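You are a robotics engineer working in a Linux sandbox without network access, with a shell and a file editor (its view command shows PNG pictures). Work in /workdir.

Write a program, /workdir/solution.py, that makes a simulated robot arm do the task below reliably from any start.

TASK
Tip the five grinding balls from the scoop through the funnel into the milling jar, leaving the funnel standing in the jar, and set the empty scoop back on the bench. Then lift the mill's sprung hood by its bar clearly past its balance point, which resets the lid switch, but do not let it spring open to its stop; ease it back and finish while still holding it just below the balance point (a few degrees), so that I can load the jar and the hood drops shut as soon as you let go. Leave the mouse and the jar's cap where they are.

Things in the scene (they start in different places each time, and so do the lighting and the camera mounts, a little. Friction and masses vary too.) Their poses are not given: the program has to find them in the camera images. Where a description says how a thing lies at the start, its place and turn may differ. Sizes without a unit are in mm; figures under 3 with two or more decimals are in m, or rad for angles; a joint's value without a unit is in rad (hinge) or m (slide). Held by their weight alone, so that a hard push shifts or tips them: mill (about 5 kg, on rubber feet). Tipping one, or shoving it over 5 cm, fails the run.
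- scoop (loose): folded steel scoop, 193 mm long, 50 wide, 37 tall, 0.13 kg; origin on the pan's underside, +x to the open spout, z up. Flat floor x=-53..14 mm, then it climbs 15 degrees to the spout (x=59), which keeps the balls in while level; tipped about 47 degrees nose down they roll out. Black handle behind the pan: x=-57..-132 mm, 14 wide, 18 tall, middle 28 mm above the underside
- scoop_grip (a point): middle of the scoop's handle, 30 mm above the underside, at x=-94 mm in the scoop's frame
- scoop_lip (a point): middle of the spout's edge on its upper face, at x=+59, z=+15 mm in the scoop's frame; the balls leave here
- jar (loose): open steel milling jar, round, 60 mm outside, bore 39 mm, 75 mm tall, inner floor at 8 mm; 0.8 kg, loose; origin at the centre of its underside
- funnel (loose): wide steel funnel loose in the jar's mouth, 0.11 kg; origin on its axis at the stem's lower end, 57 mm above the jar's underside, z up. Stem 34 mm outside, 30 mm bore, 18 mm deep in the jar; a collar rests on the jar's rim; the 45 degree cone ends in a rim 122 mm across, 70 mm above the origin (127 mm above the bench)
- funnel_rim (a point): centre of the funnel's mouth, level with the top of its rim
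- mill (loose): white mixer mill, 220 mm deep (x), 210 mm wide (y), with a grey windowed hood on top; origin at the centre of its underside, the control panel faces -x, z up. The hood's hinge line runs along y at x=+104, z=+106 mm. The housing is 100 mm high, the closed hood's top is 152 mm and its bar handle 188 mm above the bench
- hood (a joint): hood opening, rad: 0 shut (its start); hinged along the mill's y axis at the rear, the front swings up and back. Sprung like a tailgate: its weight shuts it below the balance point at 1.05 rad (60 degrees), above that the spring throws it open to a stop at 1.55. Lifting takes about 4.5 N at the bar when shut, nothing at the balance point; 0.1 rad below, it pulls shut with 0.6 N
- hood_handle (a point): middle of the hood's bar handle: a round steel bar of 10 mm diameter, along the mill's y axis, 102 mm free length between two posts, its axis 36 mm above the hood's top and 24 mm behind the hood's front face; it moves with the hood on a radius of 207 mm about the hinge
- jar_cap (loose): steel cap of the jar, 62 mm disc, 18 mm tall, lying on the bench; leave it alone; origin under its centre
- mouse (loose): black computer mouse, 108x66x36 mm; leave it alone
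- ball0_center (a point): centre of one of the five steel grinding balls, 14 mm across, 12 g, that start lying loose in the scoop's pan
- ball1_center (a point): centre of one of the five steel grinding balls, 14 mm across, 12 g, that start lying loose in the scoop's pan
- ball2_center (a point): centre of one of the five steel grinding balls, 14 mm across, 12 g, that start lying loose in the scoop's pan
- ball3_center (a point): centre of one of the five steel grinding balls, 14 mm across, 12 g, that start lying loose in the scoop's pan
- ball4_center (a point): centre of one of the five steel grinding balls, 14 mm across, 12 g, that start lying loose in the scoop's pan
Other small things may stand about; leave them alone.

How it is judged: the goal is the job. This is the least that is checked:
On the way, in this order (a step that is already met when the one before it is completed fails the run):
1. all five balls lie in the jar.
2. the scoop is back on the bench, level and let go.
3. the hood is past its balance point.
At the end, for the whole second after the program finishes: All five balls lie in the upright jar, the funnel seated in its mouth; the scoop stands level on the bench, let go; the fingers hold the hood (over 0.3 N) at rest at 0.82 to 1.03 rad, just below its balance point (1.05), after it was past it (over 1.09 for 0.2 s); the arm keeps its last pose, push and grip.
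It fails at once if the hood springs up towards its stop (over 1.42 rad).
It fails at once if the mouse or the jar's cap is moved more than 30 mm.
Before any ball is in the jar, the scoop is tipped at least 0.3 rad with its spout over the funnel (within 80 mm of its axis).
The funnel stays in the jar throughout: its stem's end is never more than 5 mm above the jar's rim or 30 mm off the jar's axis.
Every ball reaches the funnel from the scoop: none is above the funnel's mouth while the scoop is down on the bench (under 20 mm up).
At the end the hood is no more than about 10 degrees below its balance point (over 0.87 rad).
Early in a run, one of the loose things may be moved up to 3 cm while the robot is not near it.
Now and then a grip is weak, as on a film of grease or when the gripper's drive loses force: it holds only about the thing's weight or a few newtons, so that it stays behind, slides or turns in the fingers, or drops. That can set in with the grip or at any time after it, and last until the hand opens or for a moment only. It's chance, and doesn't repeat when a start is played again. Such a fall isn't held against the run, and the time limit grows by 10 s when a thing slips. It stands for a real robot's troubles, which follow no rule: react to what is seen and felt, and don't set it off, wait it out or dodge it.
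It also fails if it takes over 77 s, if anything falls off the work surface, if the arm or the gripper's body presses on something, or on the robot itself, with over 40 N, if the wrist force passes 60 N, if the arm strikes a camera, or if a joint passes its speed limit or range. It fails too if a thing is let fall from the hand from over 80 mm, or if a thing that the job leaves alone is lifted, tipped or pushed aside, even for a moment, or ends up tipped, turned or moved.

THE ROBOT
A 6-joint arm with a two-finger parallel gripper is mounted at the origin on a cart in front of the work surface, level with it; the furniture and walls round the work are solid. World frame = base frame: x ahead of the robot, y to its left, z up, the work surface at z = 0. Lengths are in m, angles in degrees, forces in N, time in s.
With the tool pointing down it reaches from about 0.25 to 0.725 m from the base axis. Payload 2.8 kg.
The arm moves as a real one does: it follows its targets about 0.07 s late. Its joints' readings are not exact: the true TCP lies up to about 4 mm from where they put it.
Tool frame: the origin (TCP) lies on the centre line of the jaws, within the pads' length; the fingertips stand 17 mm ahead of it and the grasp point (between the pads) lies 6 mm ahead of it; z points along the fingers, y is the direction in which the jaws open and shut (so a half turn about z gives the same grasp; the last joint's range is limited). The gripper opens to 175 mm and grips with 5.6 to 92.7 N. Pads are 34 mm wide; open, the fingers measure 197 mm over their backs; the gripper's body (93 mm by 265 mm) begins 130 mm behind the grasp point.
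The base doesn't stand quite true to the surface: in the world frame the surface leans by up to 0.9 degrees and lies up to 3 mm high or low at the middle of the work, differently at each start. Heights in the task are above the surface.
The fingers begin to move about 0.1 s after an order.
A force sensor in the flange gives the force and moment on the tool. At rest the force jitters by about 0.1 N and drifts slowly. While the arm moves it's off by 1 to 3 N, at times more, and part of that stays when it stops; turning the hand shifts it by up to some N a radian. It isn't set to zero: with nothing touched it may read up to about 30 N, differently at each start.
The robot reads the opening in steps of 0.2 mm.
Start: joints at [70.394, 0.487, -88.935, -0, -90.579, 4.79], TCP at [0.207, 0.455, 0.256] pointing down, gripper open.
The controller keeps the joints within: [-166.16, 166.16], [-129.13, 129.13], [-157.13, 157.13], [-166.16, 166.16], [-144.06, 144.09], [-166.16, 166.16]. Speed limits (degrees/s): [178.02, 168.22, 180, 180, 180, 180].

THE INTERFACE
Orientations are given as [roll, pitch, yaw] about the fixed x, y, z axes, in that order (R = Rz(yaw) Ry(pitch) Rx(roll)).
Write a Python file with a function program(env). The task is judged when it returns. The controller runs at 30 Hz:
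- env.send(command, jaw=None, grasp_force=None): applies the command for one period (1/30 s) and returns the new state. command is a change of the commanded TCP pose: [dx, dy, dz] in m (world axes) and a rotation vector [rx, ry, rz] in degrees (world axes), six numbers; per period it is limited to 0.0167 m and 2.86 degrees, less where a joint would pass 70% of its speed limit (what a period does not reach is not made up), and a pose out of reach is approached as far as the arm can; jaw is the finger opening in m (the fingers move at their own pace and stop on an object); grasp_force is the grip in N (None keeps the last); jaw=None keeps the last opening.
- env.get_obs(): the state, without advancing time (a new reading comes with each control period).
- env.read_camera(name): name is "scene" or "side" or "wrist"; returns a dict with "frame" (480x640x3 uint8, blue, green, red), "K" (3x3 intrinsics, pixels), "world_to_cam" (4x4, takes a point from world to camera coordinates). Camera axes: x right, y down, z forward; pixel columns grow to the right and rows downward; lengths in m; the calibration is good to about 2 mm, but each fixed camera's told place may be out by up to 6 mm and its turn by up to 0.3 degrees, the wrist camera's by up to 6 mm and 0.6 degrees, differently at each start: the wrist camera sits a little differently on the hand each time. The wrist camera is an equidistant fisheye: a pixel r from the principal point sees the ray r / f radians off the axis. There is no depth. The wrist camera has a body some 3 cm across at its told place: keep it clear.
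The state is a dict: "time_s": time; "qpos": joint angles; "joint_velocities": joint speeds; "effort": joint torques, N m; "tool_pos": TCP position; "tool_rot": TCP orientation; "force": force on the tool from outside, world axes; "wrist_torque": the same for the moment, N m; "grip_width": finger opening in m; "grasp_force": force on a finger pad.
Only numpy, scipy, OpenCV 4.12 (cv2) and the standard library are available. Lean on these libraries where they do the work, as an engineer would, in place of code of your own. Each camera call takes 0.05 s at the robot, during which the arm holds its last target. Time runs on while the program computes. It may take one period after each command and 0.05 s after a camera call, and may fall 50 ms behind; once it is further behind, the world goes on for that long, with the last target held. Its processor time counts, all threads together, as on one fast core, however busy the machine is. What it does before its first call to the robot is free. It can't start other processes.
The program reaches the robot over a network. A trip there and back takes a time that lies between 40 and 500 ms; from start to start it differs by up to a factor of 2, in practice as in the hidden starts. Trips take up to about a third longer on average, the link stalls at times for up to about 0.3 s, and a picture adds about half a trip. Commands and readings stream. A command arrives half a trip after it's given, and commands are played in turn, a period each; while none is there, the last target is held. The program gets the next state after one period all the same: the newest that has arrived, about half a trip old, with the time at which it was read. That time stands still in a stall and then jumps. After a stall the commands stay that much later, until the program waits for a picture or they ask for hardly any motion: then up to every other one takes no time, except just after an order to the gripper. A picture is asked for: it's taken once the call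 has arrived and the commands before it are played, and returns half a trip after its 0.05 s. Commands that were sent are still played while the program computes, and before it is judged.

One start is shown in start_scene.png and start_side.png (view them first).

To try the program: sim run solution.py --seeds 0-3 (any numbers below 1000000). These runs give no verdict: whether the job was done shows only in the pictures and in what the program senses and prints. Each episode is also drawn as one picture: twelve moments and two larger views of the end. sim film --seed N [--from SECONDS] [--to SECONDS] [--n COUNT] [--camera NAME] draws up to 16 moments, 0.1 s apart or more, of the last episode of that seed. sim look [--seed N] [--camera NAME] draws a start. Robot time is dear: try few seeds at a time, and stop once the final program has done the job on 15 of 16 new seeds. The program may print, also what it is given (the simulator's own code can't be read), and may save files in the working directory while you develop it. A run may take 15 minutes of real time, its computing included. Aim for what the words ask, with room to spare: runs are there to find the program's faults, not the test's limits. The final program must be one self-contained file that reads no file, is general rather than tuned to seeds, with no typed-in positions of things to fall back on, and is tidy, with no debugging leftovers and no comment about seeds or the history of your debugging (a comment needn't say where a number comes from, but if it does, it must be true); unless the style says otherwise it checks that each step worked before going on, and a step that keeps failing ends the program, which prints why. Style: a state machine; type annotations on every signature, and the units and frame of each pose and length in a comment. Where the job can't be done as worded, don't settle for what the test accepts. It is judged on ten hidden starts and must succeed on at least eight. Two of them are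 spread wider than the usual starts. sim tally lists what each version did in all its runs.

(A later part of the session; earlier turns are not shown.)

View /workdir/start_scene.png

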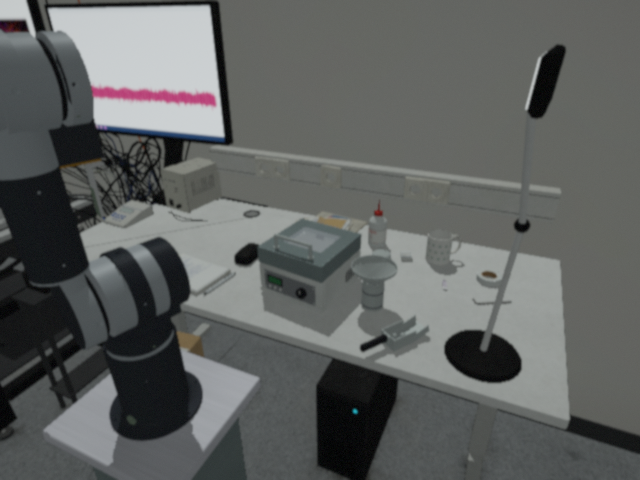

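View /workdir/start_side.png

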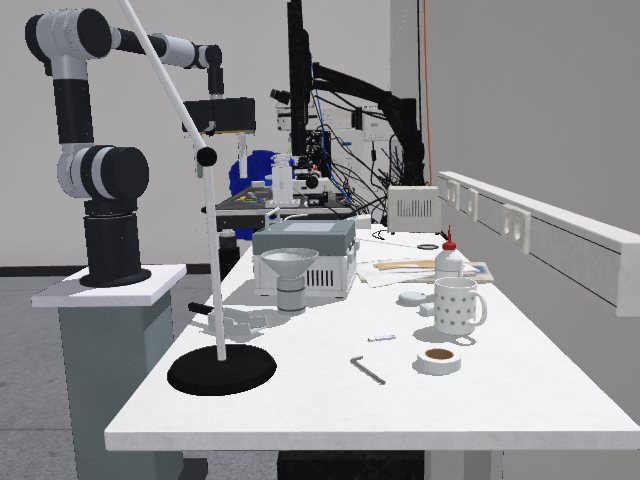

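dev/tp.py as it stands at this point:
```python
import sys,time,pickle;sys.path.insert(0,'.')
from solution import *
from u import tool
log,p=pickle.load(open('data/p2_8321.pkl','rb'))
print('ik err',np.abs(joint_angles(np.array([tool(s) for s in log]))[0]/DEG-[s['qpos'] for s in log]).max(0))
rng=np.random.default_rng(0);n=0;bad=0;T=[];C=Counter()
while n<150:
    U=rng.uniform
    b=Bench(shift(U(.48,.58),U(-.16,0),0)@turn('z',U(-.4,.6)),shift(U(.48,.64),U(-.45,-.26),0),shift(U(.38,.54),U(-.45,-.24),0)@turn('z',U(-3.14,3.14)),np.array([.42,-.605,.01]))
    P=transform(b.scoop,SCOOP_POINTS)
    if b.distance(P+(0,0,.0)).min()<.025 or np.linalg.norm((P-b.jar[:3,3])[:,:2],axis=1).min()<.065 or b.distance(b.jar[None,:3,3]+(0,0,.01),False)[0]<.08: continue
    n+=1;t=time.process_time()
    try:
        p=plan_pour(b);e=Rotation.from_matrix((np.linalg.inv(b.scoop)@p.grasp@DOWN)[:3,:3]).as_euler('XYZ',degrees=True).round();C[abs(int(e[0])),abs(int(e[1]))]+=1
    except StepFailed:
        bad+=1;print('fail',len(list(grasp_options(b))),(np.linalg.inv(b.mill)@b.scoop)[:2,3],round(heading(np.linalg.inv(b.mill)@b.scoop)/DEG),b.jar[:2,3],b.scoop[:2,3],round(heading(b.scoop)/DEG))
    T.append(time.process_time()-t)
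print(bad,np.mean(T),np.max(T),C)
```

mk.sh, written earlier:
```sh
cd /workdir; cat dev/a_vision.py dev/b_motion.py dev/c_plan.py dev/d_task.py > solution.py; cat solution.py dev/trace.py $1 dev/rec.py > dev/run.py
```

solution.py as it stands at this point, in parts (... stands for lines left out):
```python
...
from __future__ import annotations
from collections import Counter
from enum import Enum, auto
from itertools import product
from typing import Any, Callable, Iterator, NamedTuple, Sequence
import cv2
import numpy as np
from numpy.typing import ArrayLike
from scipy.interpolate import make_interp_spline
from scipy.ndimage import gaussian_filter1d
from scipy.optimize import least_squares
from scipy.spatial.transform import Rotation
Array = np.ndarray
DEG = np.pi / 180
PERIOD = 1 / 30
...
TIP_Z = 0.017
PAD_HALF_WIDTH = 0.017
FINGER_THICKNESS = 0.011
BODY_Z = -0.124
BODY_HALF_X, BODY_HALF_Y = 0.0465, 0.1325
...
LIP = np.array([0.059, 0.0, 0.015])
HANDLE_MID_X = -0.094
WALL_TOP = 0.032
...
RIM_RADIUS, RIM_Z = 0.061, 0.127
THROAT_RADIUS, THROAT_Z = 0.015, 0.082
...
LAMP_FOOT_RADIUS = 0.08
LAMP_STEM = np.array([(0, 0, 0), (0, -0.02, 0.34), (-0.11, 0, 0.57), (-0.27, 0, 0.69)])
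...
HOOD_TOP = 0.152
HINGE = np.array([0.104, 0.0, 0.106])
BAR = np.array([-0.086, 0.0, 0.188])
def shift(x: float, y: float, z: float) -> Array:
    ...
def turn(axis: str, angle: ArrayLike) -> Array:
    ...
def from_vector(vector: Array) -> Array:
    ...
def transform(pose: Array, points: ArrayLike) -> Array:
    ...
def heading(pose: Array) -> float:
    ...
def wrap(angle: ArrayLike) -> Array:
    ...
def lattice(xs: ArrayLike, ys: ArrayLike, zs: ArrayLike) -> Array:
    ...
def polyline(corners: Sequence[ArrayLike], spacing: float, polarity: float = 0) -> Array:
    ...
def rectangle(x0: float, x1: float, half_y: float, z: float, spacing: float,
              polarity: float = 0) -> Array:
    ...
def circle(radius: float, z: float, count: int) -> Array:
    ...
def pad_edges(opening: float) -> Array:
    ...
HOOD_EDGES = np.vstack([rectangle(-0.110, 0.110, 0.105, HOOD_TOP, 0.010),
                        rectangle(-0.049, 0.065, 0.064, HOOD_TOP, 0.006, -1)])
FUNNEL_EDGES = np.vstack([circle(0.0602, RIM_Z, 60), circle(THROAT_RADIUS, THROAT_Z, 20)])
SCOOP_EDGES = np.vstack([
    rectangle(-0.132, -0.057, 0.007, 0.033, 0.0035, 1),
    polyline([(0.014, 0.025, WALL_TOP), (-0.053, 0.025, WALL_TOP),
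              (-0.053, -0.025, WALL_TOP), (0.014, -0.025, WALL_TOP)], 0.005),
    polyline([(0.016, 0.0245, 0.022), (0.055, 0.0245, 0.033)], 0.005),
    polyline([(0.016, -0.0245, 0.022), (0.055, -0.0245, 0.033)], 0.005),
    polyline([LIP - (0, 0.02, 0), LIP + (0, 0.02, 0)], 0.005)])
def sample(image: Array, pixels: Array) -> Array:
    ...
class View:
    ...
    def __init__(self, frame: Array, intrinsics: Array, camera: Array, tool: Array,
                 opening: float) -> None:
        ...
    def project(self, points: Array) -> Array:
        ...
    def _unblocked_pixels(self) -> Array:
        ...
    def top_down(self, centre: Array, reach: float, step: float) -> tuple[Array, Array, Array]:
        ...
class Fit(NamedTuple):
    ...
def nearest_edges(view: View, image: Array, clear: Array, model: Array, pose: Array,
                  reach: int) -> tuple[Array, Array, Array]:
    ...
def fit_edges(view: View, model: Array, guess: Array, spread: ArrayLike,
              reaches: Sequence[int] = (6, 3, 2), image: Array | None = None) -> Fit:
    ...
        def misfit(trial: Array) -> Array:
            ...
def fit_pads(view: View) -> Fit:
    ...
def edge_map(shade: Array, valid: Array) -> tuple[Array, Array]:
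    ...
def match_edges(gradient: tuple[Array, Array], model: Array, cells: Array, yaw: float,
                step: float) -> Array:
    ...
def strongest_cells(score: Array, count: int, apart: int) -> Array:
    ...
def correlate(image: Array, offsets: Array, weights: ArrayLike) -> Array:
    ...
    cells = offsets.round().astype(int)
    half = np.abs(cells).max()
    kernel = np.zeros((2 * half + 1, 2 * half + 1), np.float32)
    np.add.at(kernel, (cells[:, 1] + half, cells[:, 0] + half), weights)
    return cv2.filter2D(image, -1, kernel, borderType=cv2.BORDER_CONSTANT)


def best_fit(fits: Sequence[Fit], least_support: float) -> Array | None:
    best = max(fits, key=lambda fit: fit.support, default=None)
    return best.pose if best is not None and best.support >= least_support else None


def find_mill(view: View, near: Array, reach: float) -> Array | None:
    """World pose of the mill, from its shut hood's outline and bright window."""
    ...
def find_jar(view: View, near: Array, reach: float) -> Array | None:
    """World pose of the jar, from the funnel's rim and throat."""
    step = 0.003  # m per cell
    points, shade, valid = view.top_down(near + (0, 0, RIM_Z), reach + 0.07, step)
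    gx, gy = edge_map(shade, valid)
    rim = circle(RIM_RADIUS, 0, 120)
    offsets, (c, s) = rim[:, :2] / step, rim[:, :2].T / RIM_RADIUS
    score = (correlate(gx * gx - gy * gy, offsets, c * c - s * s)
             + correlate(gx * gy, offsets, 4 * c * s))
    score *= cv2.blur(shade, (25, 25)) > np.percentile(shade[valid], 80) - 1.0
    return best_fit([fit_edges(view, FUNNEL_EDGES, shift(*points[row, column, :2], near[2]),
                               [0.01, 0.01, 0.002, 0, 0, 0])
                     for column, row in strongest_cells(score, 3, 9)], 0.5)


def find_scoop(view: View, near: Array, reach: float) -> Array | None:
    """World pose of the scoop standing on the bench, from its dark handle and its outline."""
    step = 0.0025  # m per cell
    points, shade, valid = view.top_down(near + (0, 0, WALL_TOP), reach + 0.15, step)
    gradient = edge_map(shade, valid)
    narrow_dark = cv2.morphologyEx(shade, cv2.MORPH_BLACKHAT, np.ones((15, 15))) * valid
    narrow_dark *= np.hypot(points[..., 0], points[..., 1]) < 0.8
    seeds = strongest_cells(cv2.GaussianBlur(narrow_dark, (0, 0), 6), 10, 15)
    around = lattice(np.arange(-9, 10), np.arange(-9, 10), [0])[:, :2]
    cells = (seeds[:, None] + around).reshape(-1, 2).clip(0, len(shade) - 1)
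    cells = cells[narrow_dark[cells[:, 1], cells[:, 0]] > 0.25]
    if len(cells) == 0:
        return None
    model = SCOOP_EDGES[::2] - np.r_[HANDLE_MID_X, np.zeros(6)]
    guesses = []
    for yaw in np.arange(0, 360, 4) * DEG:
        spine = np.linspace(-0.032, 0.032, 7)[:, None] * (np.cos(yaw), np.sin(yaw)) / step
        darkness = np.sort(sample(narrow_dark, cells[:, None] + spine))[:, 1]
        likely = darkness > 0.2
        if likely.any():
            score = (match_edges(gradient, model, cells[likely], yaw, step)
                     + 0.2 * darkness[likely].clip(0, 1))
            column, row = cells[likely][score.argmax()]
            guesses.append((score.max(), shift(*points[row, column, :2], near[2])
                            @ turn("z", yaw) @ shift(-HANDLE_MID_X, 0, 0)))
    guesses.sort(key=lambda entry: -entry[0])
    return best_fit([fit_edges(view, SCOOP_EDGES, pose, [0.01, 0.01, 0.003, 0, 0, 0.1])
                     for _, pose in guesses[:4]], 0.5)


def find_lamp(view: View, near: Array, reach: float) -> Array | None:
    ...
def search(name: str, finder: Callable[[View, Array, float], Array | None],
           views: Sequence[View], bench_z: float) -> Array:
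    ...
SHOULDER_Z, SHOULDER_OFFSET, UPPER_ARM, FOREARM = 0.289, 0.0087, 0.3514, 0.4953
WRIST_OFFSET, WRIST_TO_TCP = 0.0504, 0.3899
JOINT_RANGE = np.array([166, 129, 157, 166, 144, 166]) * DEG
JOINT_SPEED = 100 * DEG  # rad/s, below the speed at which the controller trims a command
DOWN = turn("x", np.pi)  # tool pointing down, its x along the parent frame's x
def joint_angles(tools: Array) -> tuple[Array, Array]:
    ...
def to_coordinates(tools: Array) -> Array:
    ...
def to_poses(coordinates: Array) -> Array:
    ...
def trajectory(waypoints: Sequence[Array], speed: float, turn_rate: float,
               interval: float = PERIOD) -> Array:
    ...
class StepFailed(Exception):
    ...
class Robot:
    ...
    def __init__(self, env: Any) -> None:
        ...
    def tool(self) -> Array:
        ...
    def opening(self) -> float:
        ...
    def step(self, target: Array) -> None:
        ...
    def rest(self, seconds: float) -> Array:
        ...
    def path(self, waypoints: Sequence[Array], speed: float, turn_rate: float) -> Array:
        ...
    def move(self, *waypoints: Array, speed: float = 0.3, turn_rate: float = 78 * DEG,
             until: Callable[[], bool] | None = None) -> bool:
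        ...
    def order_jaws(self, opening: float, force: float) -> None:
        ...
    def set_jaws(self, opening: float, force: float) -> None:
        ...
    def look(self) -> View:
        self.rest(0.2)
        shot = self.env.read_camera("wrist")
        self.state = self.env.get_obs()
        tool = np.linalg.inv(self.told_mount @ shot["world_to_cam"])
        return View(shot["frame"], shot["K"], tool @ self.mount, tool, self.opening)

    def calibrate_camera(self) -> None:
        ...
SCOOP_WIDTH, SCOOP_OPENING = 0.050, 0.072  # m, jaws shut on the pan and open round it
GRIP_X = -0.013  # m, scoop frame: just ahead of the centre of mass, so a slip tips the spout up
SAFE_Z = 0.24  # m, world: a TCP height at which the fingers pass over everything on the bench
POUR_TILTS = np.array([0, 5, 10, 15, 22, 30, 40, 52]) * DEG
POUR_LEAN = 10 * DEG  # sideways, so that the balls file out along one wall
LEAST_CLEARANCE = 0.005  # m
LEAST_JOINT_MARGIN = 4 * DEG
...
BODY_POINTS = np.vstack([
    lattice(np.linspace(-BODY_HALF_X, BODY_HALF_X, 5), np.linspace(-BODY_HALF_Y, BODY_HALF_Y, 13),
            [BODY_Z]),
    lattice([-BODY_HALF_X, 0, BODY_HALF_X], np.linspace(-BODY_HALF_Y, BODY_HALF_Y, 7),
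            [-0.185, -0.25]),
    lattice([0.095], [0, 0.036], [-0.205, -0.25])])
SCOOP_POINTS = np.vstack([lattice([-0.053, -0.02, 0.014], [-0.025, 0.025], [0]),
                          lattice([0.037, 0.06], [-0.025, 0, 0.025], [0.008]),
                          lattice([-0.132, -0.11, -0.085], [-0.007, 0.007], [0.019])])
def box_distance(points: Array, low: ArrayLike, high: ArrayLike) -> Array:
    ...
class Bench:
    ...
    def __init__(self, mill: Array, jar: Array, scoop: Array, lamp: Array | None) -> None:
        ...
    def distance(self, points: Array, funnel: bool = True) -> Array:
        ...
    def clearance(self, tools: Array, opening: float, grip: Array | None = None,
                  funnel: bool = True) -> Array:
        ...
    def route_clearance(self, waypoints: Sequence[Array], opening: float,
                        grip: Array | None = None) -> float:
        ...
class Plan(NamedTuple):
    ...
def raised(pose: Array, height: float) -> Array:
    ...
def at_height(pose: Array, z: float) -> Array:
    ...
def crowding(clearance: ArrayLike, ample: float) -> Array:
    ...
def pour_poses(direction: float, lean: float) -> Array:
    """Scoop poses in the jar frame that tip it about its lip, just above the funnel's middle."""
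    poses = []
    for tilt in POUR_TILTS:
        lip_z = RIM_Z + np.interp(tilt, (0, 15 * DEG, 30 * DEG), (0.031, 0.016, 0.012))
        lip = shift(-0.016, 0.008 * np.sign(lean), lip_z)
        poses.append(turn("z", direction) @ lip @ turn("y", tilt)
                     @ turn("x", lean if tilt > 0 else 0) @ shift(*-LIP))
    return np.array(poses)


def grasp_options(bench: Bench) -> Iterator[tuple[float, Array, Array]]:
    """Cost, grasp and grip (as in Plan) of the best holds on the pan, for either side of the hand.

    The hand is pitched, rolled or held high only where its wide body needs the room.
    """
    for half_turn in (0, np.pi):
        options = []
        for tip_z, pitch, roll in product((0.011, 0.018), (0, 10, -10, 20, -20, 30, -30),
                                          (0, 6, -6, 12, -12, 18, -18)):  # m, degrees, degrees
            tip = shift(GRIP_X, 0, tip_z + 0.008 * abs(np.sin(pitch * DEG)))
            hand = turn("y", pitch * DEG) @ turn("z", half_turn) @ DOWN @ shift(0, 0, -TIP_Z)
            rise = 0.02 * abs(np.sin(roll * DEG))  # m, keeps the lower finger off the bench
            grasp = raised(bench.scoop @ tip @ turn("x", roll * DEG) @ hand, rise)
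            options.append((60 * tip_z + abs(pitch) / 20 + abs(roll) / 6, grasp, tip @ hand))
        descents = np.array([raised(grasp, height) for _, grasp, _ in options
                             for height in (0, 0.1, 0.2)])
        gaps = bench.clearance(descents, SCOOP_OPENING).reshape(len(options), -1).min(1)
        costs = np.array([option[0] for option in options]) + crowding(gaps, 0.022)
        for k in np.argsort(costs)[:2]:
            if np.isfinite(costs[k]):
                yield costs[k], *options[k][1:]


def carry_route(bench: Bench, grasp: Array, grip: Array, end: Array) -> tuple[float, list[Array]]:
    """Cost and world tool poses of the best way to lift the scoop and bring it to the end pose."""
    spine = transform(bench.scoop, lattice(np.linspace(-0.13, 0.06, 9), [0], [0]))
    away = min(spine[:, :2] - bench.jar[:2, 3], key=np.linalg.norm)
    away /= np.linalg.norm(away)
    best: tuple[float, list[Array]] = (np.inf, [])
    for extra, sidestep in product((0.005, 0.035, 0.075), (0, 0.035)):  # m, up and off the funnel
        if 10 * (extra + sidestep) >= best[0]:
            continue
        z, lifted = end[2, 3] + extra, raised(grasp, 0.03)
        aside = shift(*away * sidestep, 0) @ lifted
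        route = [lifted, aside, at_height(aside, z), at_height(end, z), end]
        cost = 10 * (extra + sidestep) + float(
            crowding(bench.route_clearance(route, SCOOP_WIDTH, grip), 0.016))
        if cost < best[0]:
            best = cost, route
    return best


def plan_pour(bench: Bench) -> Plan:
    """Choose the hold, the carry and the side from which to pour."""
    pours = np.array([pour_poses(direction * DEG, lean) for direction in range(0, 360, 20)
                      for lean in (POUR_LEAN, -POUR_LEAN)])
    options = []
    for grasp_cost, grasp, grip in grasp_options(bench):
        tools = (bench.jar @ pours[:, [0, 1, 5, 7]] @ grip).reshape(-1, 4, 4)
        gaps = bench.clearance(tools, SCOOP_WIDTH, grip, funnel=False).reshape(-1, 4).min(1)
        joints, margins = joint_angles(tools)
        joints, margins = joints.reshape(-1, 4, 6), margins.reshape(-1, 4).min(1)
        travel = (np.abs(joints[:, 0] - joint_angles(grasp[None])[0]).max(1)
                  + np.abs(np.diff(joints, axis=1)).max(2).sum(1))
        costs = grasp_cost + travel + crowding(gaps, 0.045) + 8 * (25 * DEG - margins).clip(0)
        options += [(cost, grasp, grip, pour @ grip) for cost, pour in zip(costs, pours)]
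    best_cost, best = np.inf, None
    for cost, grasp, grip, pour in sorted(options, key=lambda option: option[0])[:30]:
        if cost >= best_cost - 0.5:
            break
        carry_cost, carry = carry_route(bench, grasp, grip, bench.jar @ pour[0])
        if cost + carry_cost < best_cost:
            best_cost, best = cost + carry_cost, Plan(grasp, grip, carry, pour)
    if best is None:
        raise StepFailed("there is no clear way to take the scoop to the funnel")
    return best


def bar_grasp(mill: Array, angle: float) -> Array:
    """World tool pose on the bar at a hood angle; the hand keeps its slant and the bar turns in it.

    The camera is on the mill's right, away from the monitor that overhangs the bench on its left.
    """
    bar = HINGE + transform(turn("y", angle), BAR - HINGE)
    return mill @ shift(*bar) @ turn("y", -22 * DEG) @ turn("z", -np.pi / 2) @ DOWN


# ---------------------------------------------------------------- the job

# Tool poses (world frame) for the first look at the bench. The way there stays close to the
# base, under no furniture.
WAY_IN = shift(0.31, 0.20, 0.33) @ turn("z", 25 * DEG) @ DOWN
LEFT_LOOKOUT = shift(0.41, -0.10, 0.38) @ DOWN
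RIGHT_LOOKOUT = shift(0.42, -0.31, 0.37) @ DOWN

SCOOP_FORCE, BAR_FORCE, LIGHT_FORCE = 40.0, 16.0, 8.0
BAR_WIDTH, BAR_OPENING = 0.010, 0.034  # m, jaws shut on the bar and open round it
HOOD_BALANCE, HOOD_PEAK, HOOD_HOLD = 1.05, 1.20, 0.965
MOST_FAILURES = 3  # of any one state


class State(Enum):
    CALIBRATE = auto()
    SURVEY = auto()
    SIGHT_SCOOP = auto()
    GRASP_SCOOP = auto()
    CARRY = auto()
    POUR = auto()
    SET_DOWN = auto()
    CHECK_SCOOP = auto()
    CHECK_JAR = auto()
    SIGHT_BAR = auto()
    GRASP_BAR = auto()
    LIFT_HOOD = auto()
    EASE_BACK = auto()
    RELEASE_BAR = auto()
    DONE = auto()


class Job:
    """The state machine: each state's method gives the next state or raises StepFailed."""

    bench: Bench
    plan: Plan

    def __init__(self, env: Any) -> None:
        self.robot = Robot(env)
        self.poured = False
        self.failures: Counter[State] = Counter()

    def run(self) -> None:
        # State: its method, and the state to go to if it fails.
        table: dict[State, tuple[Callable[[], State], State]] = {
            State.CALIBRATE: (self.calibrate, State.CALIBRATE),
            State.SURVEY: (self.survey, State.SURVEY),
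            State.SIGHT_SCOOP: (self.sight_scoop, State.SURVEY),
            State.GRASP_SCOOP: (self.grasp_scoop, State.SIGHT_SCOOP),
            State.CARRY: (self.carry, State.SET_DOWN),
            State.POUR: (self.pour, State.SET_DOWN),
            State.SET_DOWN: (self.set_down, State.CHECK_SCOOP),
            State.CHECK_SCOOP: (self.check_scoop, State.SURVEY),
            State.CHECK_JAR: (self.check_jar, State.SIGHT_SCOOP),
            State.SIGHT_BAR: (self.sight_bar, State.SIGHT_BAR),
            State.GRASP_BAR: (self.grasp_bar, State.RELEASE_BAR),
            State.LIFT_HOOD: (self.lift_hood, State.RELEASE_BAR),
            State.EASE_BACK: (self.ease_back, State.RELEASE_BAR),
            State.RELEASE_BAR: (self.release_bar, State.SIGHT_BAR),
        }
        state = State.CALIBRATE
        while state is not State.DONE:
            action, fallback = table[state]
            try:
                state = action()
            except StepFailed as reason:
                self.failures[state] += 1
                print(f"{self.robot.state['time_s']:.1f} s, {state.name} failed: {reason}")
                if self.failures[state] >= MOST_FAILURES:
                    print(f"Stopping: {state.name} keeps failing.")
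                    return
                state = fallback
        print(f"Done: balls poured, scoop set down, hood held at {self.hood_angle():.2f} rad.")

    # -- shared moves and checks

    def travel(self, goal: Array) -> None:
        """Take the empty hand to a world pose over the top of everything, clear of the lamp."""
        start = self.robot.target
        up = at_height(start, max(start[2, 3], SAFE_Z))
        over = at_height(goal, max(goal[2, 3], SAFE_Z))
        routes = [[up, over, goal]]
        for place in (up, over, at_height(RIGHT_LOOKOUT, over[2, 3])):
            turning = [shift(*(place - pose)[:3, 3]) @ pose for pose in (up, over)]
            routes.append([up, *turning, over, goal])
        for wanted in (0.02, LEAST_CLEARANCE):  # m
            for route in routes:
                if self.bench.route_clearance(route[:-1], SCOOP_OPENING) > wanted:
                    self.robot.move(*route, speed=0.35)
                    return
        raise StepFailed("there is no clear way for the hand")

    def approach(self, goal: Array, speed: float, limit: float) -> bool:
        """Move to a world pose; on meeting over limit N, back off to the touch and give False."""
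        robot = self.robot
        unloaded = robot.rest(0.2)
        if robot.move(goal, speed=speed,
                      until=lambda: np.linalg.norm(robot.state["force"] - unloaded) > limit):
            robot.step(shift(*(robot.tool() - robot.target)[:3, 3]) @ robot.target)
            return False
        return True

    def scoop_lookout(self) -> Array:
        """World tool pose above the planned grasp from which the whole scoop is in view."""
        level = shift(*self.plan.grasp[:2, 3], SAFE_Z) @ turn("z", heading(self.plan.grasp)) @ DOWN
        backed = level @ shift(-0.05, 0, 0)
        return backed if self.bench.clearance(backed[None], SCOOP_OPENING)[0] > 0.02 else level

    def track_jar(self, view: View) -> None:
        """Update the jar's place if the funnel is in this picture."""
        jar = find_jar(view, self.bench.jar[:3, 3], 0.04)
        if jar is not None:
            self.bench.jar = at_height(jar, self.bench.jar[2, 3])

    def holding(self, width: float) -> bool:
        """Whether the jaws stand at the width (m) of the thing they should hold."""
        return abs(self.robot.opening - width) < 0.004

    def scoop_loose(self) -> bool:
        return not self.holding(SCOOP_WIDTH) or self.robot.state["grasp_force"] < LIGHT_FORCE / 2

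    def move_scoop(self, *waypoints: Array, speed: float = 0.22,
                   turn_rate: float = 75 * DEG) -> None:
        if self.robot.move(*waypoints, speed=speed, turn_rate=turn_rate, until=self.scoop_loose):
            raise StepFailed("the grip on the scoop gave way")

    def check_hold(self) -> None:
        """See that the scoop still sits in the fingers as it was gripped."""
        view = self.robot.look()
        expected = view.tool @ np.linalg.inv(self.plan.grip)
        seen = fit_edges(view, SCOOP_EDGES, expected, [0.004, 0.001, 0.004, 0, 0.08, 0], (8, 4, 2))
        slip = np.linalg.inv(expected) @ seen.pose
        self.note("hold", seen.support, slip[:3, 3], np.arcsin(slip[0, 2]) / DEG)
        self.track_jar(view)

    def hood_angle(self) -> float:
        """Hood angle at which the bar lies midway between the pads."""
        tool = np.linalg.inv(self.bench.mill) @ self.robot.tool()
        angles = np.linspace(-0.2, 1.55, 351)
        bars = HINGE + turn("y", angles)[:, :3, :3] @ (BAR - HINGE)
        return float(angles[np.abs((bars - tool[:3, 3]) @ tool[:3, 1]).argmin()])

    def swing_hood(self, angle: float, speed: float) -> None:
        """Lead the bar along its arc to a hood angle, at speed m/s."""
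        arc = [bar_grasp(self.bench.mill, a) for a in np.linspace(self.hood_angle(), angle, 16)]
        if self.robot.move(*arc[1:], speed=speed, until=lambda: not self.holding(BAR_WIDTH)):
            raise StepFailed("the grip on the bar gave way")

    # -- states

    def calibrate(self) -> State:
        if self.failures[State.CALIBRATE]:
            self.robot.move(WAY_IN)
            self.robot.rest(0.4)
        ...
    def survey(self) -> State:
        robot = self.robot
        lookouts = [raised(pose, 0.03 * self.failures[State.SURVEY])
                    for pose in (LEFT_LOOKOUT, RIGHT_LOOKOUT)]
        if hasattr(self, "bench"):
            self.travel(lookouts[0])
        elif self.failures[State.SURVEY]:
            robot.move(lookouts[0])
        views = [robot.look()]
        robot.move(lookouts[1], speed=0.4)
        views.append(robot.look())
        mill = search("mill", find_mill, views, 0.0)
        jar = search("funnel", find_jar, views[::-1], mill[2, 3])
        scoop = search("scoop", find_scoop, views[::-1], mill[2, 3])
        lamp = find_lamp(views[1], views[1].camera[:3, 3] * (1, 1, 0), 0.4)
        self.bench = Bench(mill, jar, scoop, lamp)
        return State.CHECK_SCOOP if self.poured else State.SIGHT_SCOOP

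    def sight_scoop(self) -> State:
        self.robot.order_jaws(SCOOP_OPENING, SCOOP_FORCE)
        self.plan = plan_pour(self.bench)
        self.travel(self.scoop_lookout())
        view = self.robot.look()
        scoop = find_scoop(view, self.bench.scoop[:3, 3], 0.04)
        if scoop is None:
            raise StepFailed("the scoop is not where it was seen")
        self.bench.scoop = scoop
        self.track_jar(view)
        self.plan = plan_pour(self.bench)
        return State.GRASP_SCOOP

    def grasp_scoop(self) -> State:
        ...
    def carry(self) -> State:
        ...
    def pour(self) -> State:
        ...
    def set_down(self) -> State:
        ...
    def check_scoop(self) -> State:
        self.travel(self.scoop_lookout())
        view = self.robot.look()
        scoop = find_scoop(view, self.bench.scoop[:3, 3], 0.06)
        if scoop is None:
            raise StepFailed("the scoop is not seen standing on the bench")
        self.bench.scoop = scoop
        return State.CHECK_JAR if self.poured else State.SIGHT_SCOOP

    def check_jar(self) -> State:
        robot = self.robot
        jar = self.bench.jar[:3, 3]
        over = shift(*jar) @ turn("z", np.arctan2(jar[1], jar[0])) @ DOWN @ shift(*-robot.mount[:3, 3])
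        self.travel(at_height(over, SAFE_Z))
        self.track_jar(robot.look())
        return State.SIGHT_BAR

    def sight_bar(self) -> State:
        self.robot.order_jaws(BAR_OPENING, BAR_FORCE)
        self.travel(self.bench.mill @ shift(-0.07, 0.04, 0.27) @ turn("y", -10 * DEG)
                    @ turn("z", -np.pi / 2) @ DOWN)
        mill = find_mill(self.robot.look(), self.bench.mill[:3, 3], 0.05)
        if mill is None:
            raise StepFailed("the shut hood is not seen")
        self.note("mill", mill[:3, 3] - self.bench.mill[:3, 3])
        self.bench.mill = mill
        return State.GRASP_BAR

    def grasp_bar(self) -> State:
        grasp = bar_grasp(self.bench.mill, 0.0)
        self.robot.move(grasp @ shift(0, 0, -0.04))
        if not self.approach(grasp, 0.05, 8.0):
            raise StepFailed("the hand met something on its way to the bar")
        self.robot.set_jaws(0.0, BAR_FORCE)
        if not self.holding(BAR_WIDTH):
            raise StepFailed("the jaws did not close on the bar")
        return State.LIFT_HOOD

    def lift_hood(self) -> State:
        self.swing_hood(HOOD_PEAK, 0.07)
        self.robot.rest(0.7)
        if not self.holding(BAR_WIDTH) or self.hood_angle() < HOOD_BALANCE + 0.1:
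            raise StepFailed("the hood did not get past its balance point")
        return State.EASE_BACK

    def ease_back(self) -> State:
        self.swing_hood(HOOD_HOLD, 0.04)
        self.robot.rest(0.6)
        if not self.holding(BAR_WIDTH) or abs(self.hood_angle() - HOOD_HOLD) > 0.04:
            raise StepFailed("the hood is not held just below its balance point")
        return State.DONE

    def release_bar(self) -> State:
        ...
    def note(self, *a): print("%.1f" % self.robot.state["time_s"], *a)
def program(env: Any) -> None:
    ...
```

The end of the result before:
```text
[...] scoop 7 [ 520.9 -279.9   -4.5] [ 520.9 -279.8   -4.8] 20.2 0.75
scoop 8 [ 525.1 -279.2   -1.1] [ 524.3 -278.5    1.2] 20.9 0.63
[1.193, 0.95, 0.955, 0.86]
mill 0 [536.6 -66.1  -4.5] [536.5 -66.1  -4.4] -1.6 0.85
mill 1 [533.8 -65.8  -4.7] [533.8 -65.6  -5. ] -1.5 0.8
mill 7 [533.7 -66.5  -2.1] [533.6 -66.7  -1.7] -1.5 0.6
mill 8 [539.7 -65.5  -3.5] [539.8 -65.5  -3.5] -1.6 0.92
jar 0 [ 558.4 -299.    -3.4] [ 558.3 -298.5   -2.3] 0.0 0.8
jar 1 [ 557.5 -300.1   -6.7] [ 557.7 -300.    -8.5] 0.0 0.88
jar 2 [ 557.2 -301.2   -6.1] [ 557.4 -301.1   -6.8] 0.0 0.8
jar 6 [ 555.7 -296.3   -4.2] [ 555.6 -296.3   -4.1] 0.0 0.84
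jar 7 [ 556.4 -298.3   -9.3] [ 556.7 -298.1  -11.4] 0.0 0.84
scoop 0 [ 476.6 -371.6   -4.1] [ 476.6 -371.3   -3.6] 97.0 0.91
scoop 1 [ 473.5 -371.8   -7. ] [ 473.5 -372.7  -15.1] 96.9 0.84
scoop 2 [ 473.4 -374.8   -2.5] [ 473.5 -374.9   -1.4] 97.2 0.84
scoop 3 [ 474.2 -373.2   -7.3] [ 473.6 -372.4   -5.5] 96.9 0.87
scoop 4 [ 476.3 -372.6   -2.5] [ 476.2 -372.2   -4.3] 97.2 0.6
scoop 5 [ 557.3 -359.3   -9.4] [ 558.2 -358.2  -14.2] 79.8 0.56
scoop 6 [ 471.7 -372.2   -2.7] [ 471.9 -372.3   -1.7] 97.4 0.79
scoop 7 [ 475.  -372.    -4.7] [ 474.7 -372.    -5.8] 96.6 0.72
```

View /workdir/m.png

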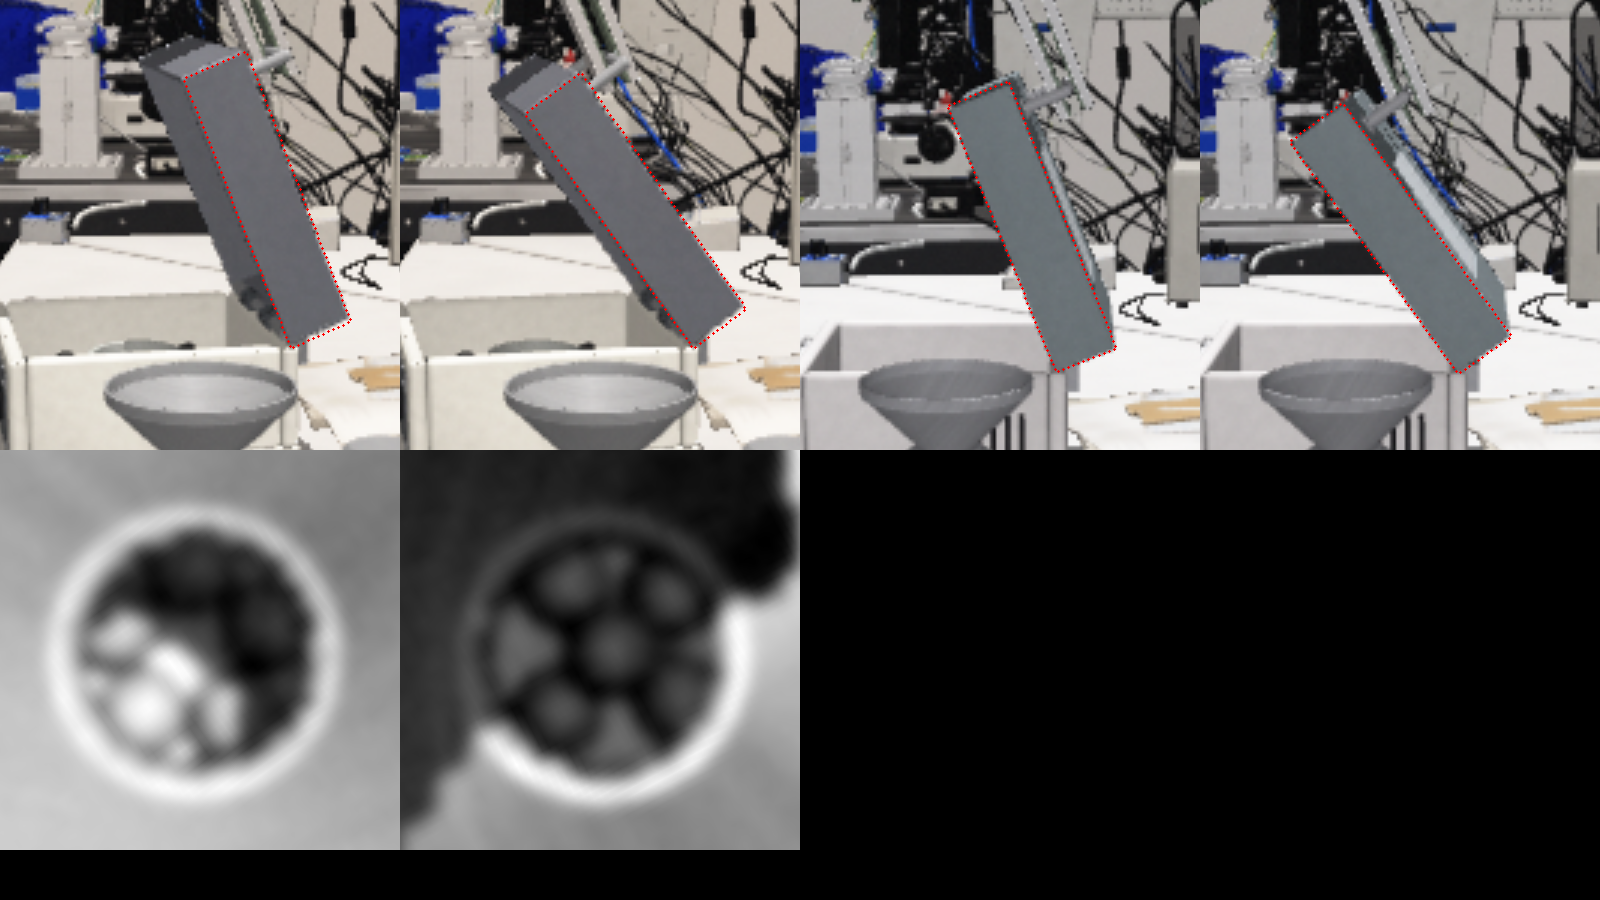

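```bash
cd /workdir; cat > dev/ed.py <<'E'
class F:
    def __init__(s,n): s.n='dev/'+n+'.py';s.s=open(s.n).read()
    def r(s,a,b):
        assert s.s.count(a)>=1,a
        s.s=s.s.replace(a,b);open(s.n,'w').write(s.s);return s
    def between(s,a,b,t):
        i=s.s.index(a);j=s.s.index(b,i+1);s.s=s.s[:i]+t+s.s[j:];open(s.n,'w').write(s.s);return s
E
cat > dev/e.py <<'E'
from ed import F
v=F('a_vision')
v.r("[0.01, 0.01, 0.002, 0, 0, 0]","[0.01, 0.01, 0.0008, 0, 0, 0]").r("[0.01, 0.01, 0.003, 0, 0, 0.1]","[0.01, 0.01, 0.001, 0, 0, 0.1]")
F('b_motion').r("        self.rest(0.2)\n        shot","        self.rest(0.25)\n        shot")
p=F('c_plan')
p.r("(0.031, 0.016, 0.012)","(0.033, 0.018, 0.014)")
p.between("def grasp_options","def carry_route",'''def grasp_options(bench: Bench) -> Iterator[tuple[float, Array, Array]]:
    """Cost, grasp and grip (as in Plan) of the best hold on the pan for each way to slant the hand.

    The hand is slanted or held high only where its wide body, or the arm, needs the room.
    """
    for half_turn, pitches in product((0, np.pi), ((0, -10, 10), (-20, -30), (20, 30))):
        options = []
        for tip_z, pitch, roll in product((0.011, 0.017), pitches,
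                                          (0, 6, -6, 12, -12, 18, -18)):  # m, degrees, degrees
            tip = shift(GRIP_X, 0, tip_z + 0.006 * abs(np.sin(pitch * DEG)))
            hand = turn("y", pitch * DEG) @ turn("z", half_turn) @ DOWN @ shift(0, 0, -TIP_Z)
            rise = 0.015 * abs(np.sin(roll * DEG))  # m, keeps the lower finger off the bench
            grasp = raised(bench.scoop @ tip @ turn("x", roll * DEG) @ hand, rise)
            options.append((80 * tip_z + abs(pitch) / 20 + abs(roll) / 6, grasp, tip @ hand))
        descents = np.array([raised(grasp, height) for _, grasp, _ in options
                             for height in (0, 0.1, 0.2)])
        gaps = bench.clearance(descents, SCOOP_OPENING).reshape(len(options), -1).min(1)
        costs = np.array([option[0] for option in options]) + crowding(gaps, 0.02)
        if np.isfinite(costs.min()):
            yield costs.min(), *options[costs.argmin()][1:]


''')
p.r('''def plan_pour(bench: Bench) -> Plan:
    """Choose the hold, the carry and the side from which to pour."""''','''def plan_pour(bench: Bench, tool: Array) -> Plan:
    """Choose the hold, the carry and the side to pour from, starting at a world tool pose."""''')
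p.r('''        travel = (np.abs(joints[:, 0] - joint_angles(grasp[None])[0]).max(1)
''','''        now, gripping = joint_angles(np.array([tool, grasp]))[0]
        travel = (0.4 * np.abs(gripping - now).max() + np.abs(joints[:, 0] - gripping).max(1)
''')
t=F('d_task')
t.r("plan_pour(self.bench)","plan_pour(self.bench, self.robot.target)")
t.between("    def track_jar","    def holding",'''    def near(self, pose: Array) -> Array:
        """World point (m) on the bench below a world pose; the mill gives the bench's height."""
        return np.r_[pose[:2, 3], self.bench.mill[2, 3]]

    def track(self, view: View) -> float:
        """Update the jar and the mill if the picture shows them; gives the larger move, m."""
        bench = self.bench
        before = np.array([bench.jar, bench.mill])
        jar = find_jar(view, self.near(bench.jar), 0.04)
        mill = find_mill(view, self.near(bench.mill), 0.04)
        if jar is not None:
            bench.jar = jar
        if mill is not None and abs(heading(mill) - heading(bench.mill)) < 30 * DEG:
            bench.mill = mill
        return float(np.linalg.norm(([bench.jar, bench.mill] - before)[:, :2, 3], axis=1).max())

''')
t.r("self.track_jar(view)","self.track(view)").r("self.bench.scoop[:3, 3], 0.0","self.near(self.bench.scoop), 0.0")
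t.r("        self.bench = Bench(mill, jar, scoop, lamp)\n","        self.bench = Bench(mill, jar, scoop, lamp)\n        self.track(views[1])\n")
t.between("    def swing_hood","    # -- states",'''    def swing_hood(self, angle: float, speed: float, until: Callable[[], bool]) -> None:
        """Lead the bar along its arc to a hood angle at speed m/s, stopping if until() holds.

        The hand yields to strain along the bar and along the fingers, which leaves the angle as is.
        """
        robot = self.robot
        arc = [bar_grasp(self.bench.mill, a) for a in np.linspace(self.hood_angle(), angle, 16)]
        offset = (np.linalg.inv(arc[0]) @ robot.target)[:3, 3] * (1, 0, 1)  # m, tool frame
        give = np.zeros(3)  # m, tool frame
        for target in robot.path([pose @ shift(*offset) for pose in arc[1:]], speed, 30 * DEG):
            strain = (robot.state["force"] - self.unloaded) @ target[:3, :3] * (1, 0, 1)
            give += 0.0004 * PERIOD * (strain - strain.clip(-4, 4))
            give = (give + offset).clip(-0.006, 0.006) - offset
            robot.step(target @ shift(*give))
            if until():
                return

    def bar_loose(self) -> bool:
        return not self.holding(BAR_WIDTH)

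''')
t.r("HOOD_PEAK, 0.07)","HOOD_PEAK, 0.06, self.bar_loose)").r("HOOD_HOLD, 0.04)","HOOD_HOLD, 0.04, self.bar_loose)")
t.r("        self.robot.set_jaws(0.0, BAR_FORCE)","        self.unloaded = self.robot.rest(0.3)\n        self.robot.set_jaws(0.0, BAR_FORCE)")
t.r("        self.poured = False\n","        self.poured = False\n        self.unloaded = np.zeros(3)  # force reading before the jaws close on the bar, world axes\n")
t.between("    def check_jar","    def sight_bar",'''    def check_jar(self) -> State:
        robot = self.robot
        jar = self.bench.jar
        over = at_height(jar @ turn("z", -30 * DEG) @ DOWN @ shift(*-robot.mount[:3, 3]), SAFE_Z)
        self.travel(over)
        self.track(robot.look())
        self.travel(shift(-0.06, 0.2, 0) @ over @ turn("z", 15 * DEG) @ turn("y", 15 * DEG))
        self.track(robot.look())
        return State.SIGHT_BAR

''')
v.r('''def best_fit(fits: Sequence[Fit], least_support: float) -> Array | None:
''','''def best_fit(fits: Sequence[Fit], near: Array, reach: float) -> Array | None:
    """The best supported world pose that lies about within reach (m) of a world point."""
    fits = [fit for fit in fits if np.abs(fit.pose[:3, 3] - near).max() < 1.3 * reach]
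''').r("best.support >= least_support","best.support >= 0.55").r("], 0.5)","], near, reach)")
E
python3 dev/e.py; sed -i '/^_b=/d;/^def bf/d;/^A.best_fit=bf/d' dev/v.py; sh dev/mk.sh; OMP_NUM_THREADS=1 python3 dev/tp.py; sim run dev/run.py --seeds 4-9
```

```text
ik err [0.0091 0.0178 0.0168 0.0012 0.0069 0.0101]
seed 4: ran (11.36 s, 0.42 s of it while the program computed)
  peaks (forces smoothed over 0.04 s; joint_speed as a share of its limit): {'wrist_N': 2.86, 'joint_speed': 0.37}
  printed:
    tag 20706
    3.7 s, SURVEY failed: the mill is not seen on the bench
    6.9 s, SURVEY failed: the mill is not seen on the bench
    9.9 s, SURVEY failed: the mill is not seen on the bench
    Stopping: SURVEY keeps failing.
seed 5: ran (41.08 s, 0.8 s of it while the program computed)
  peaks (forces smoothed over 0.04 s; joint_speed as a share of its limit): {'wrist_N': 12.7, 'joint_speed': 0.52}
  printed:
    tag 4056
    mill [ 0.529  -0.0791 -0.0051] -2 jar [ 0.5939 -0.2981 -0.0064] scoop [ 0.3884 -0.3332 -0.0048] -174 lamp [ 0.4254 -0.5979  0.01  ]
    grasp [ -0. -10. 180.] 0.029 pour dir -160 carry z 0.172
    7.0 pre 0.8043478479739179 [0.     0.0013 0.0013]
    10.2 hold 0.7662337662337663 [ 0.0001  0.     -0.0003] -0.37830645316731354
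    13.0 hold 0.7662337662337663 [ 0.0003  0.     -0.0003] -0.3347585875720161
    28.8 mill [0.0024 0.0011 0.0011]
    calibrate 0.0, survey 2.0, sight_scoop 3.8, grasp_scoop 5.3, carry 9.0, pour 13.0, set_down 18.1, check_scoop 22.6, check_jar 24.2, sight_bar 27.2, grasp_bar 28.8, lift_hood 31.7, ease_back 37.0
    Done: balls poured, scoop set down, hood held at 0.97 rad.
seed 6: stopped at 35.42 s: the arm or the gripper's body pressed on something with over 40 N (arm wrist1 on monitor_wide_c0) (35.42 s, 0.72 s of it while the program computed)
  peaks (forces smoothed over 0.04 s; joint_speed as a share of its limit): {'wrist_N': 15.43, 'joint_speed': 0.53}
  printed:
    tag 9230
    mill [ 0.5492  0.0143 -0.0025] 1 jar [ 0.6257 -0.3455 -0.0012] scoop [ 0.4548 -0.213  -0.0024] 135 lamp [ 0.424  -0.5978  0.01  ]
    grasp [ -0.  10. 180.] 0.029 pour dir 60 carry z 0.178
    7.2 pre 0.7454545454545455 [-0.0004 -0.0013 -0.0011]
    10.4 hold 0.7532467532467533 [-0.0022 -0.0001  0.005 ] -0.5043584759687102
    13.0 hold 0.7922077922077922 [-0.0021 -0.0001  0.0057] -0.9761227930834506
    28.8 mill [ 0.0078 -0.0007  0.0003]
seed 7: ran (41.88 s, 0.8 s of it while the program computed)
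  peaks (forces smoothed over 0.04 s; joint_speed as a share of its limit): {'wrist_N': 13.07, 'joint_speed': 0.56}
  printed:
    tag 4930
    mill [ 0.5016 -0.048  -0.0044] 0 jar [ 0.5632 -0.3984 -0.0047] scoop [ 0.385  -0.3034 -0.0043] -131 lamp [ 0.4243 -0.595   0.01  ]
    grasp [ -0.   0. 180.] 0.028 pour dir -160 carry z 0.173
    7.2 pre 0.8571428717399133 [-0.0027  0.0005  0.0032]
    10.4 hold 0.7532467532467533 [-0.0025 -0.0001  0.0037] -0.30216248401445633
    13.3 hold 0.7012987012987013 [-0.0032  0.0001  0.0009] 1.4101018633390152
    29.6 mill [0.0079 0.0012 0.0026]
    calibrate 0.0, survey 2.0, sight_scoop 3.8, grasp_scoop 5.5, carry 9.2, pour 13.3, set_down 18.4, check_scoop 23.0, check_jar 24.6, sight_bar 28.1, grasp_bar 29.6, lift_hood 32.5, ease_back 37.8
    Done: balls poured, scoop set down, hood held at 0.97 rad.
seed 8: ran (44.08 s, 0.99 s of it while the program computed)
  peaks (forces smoothed over 0.04 s; joint_speed as a share of its limit): {'wrist_N': 12.77, 'joint_speed': 0.56}
  printed:
    tag 353
    mill [ 0.5242  0.0043 -0.0092] 15 jar [ 0.5272 -0.4506 -0.0092] scoop [ 0.4111 -0.3778 -0.009 ] -7 lamp [ 0.4253 -0.6014  0.01  ]
    grasp [-0.  0. -0.] 0.028 pour dir 180 carry z 0.169
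    7.5 pre 0.6623376623376623 [-0.0005 -0.0001  0.0006]
    10.7 hold 0.38961038961038963 [-0.0003  0.0019 -0.0078] -1.3409866018208283
    14.6 hold 0.36363636363636365 [-0.0018  0.0018 -0.008 ] -0.844516906985825
    31.8 mill [ 0.0053 -0.001   0.0044]
    calibrate 0.0, survey 2.0, sight_scoop 3.9, grasp_scoop 5.7, carry 9.5, pour 14.6, set_down 19.7, check_scoop 25.8, check_jar 27.4, sight_bar 30.2, grasp_bar 31.8, lift_hood 34.6, ease_back 39.8
    Done: balls poured, scoop set down, hood held at 0.98 rad.
seed 9: ran (41.78 s, 0.76 s of it while the program computed)
  peaks (forces smoothed over 0.04 s; joint_speed as a share of its limit): {'wrist_N': 51.93, 'joint_speed': 0.47}
  printed:
    tag 9186
    mill [ 0.5607 -0.0684 -0.0082] 5 jar [ 0.6507 -0.2846 -0.0072] scoop [ 0.4284 -0.3768 -0.0082] 169 lamp [ 0.4241 -0.603   0.01  ]
    grasp [ -0.   0. 180.] 0.028 pour dir 60 carry z 0.171
    7.0 pre 0.7551020536756379 [ 0.     -0.0007  0.0008]
    10.3 hold 0.6753246753246753 [-0.0014  0.0006  0.004 ] 2.728305759994414
    13.2 hold 0.7142857142857143 [-0.0014  0.0006  0.004 ] 2.6384415715784617
    29.5 mill [ 0.003   0.0014 -0.0018]
    calibrate 0.0, survey 2.0, sight_scoop 3.8, grasp_scoop 5.4, carry 9.1, pour 13.2, set_down 18.4, check_scoop 23.3, check_jar 25.0, sight_bar 28.0, grasp_bar 29.5, lift_hood 32.4, ease_back 37.7
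    Done: balls poured, scoop set down, hood held at 0.97 rad.
seed 4 drawn, picture: /workdir/pics/film_13_4.png
seed 5 drawn, picture: /workdir/pics/film_13_5.png
seed 6 drawn, picture: /workdir/pics/film_13_6.png
seed 7 drawn, picture: /workdir/pics/film_13_7.png
seed 8 drawn, picture: /workdir/pics/film_13_8.png
seed 9 drawn, picture: /workdir/pics/film_13_9.png
6 run
Traceback (most recent call last):
  File "/workdir/dev/tp.py", line 14, in <module>
    p=plan_pour(b);e=Rotation.from_matrix((np.linalg.inv(b.scoop)@p.grasp@DOWN)[:3,:3]).as_euler('XYZ',degrees=True).round();C[abs(int(e[0])),abs(int(e[1]))]+=1
TypeError: plan_pour() missing 1 required positional argument: 'tool'
```

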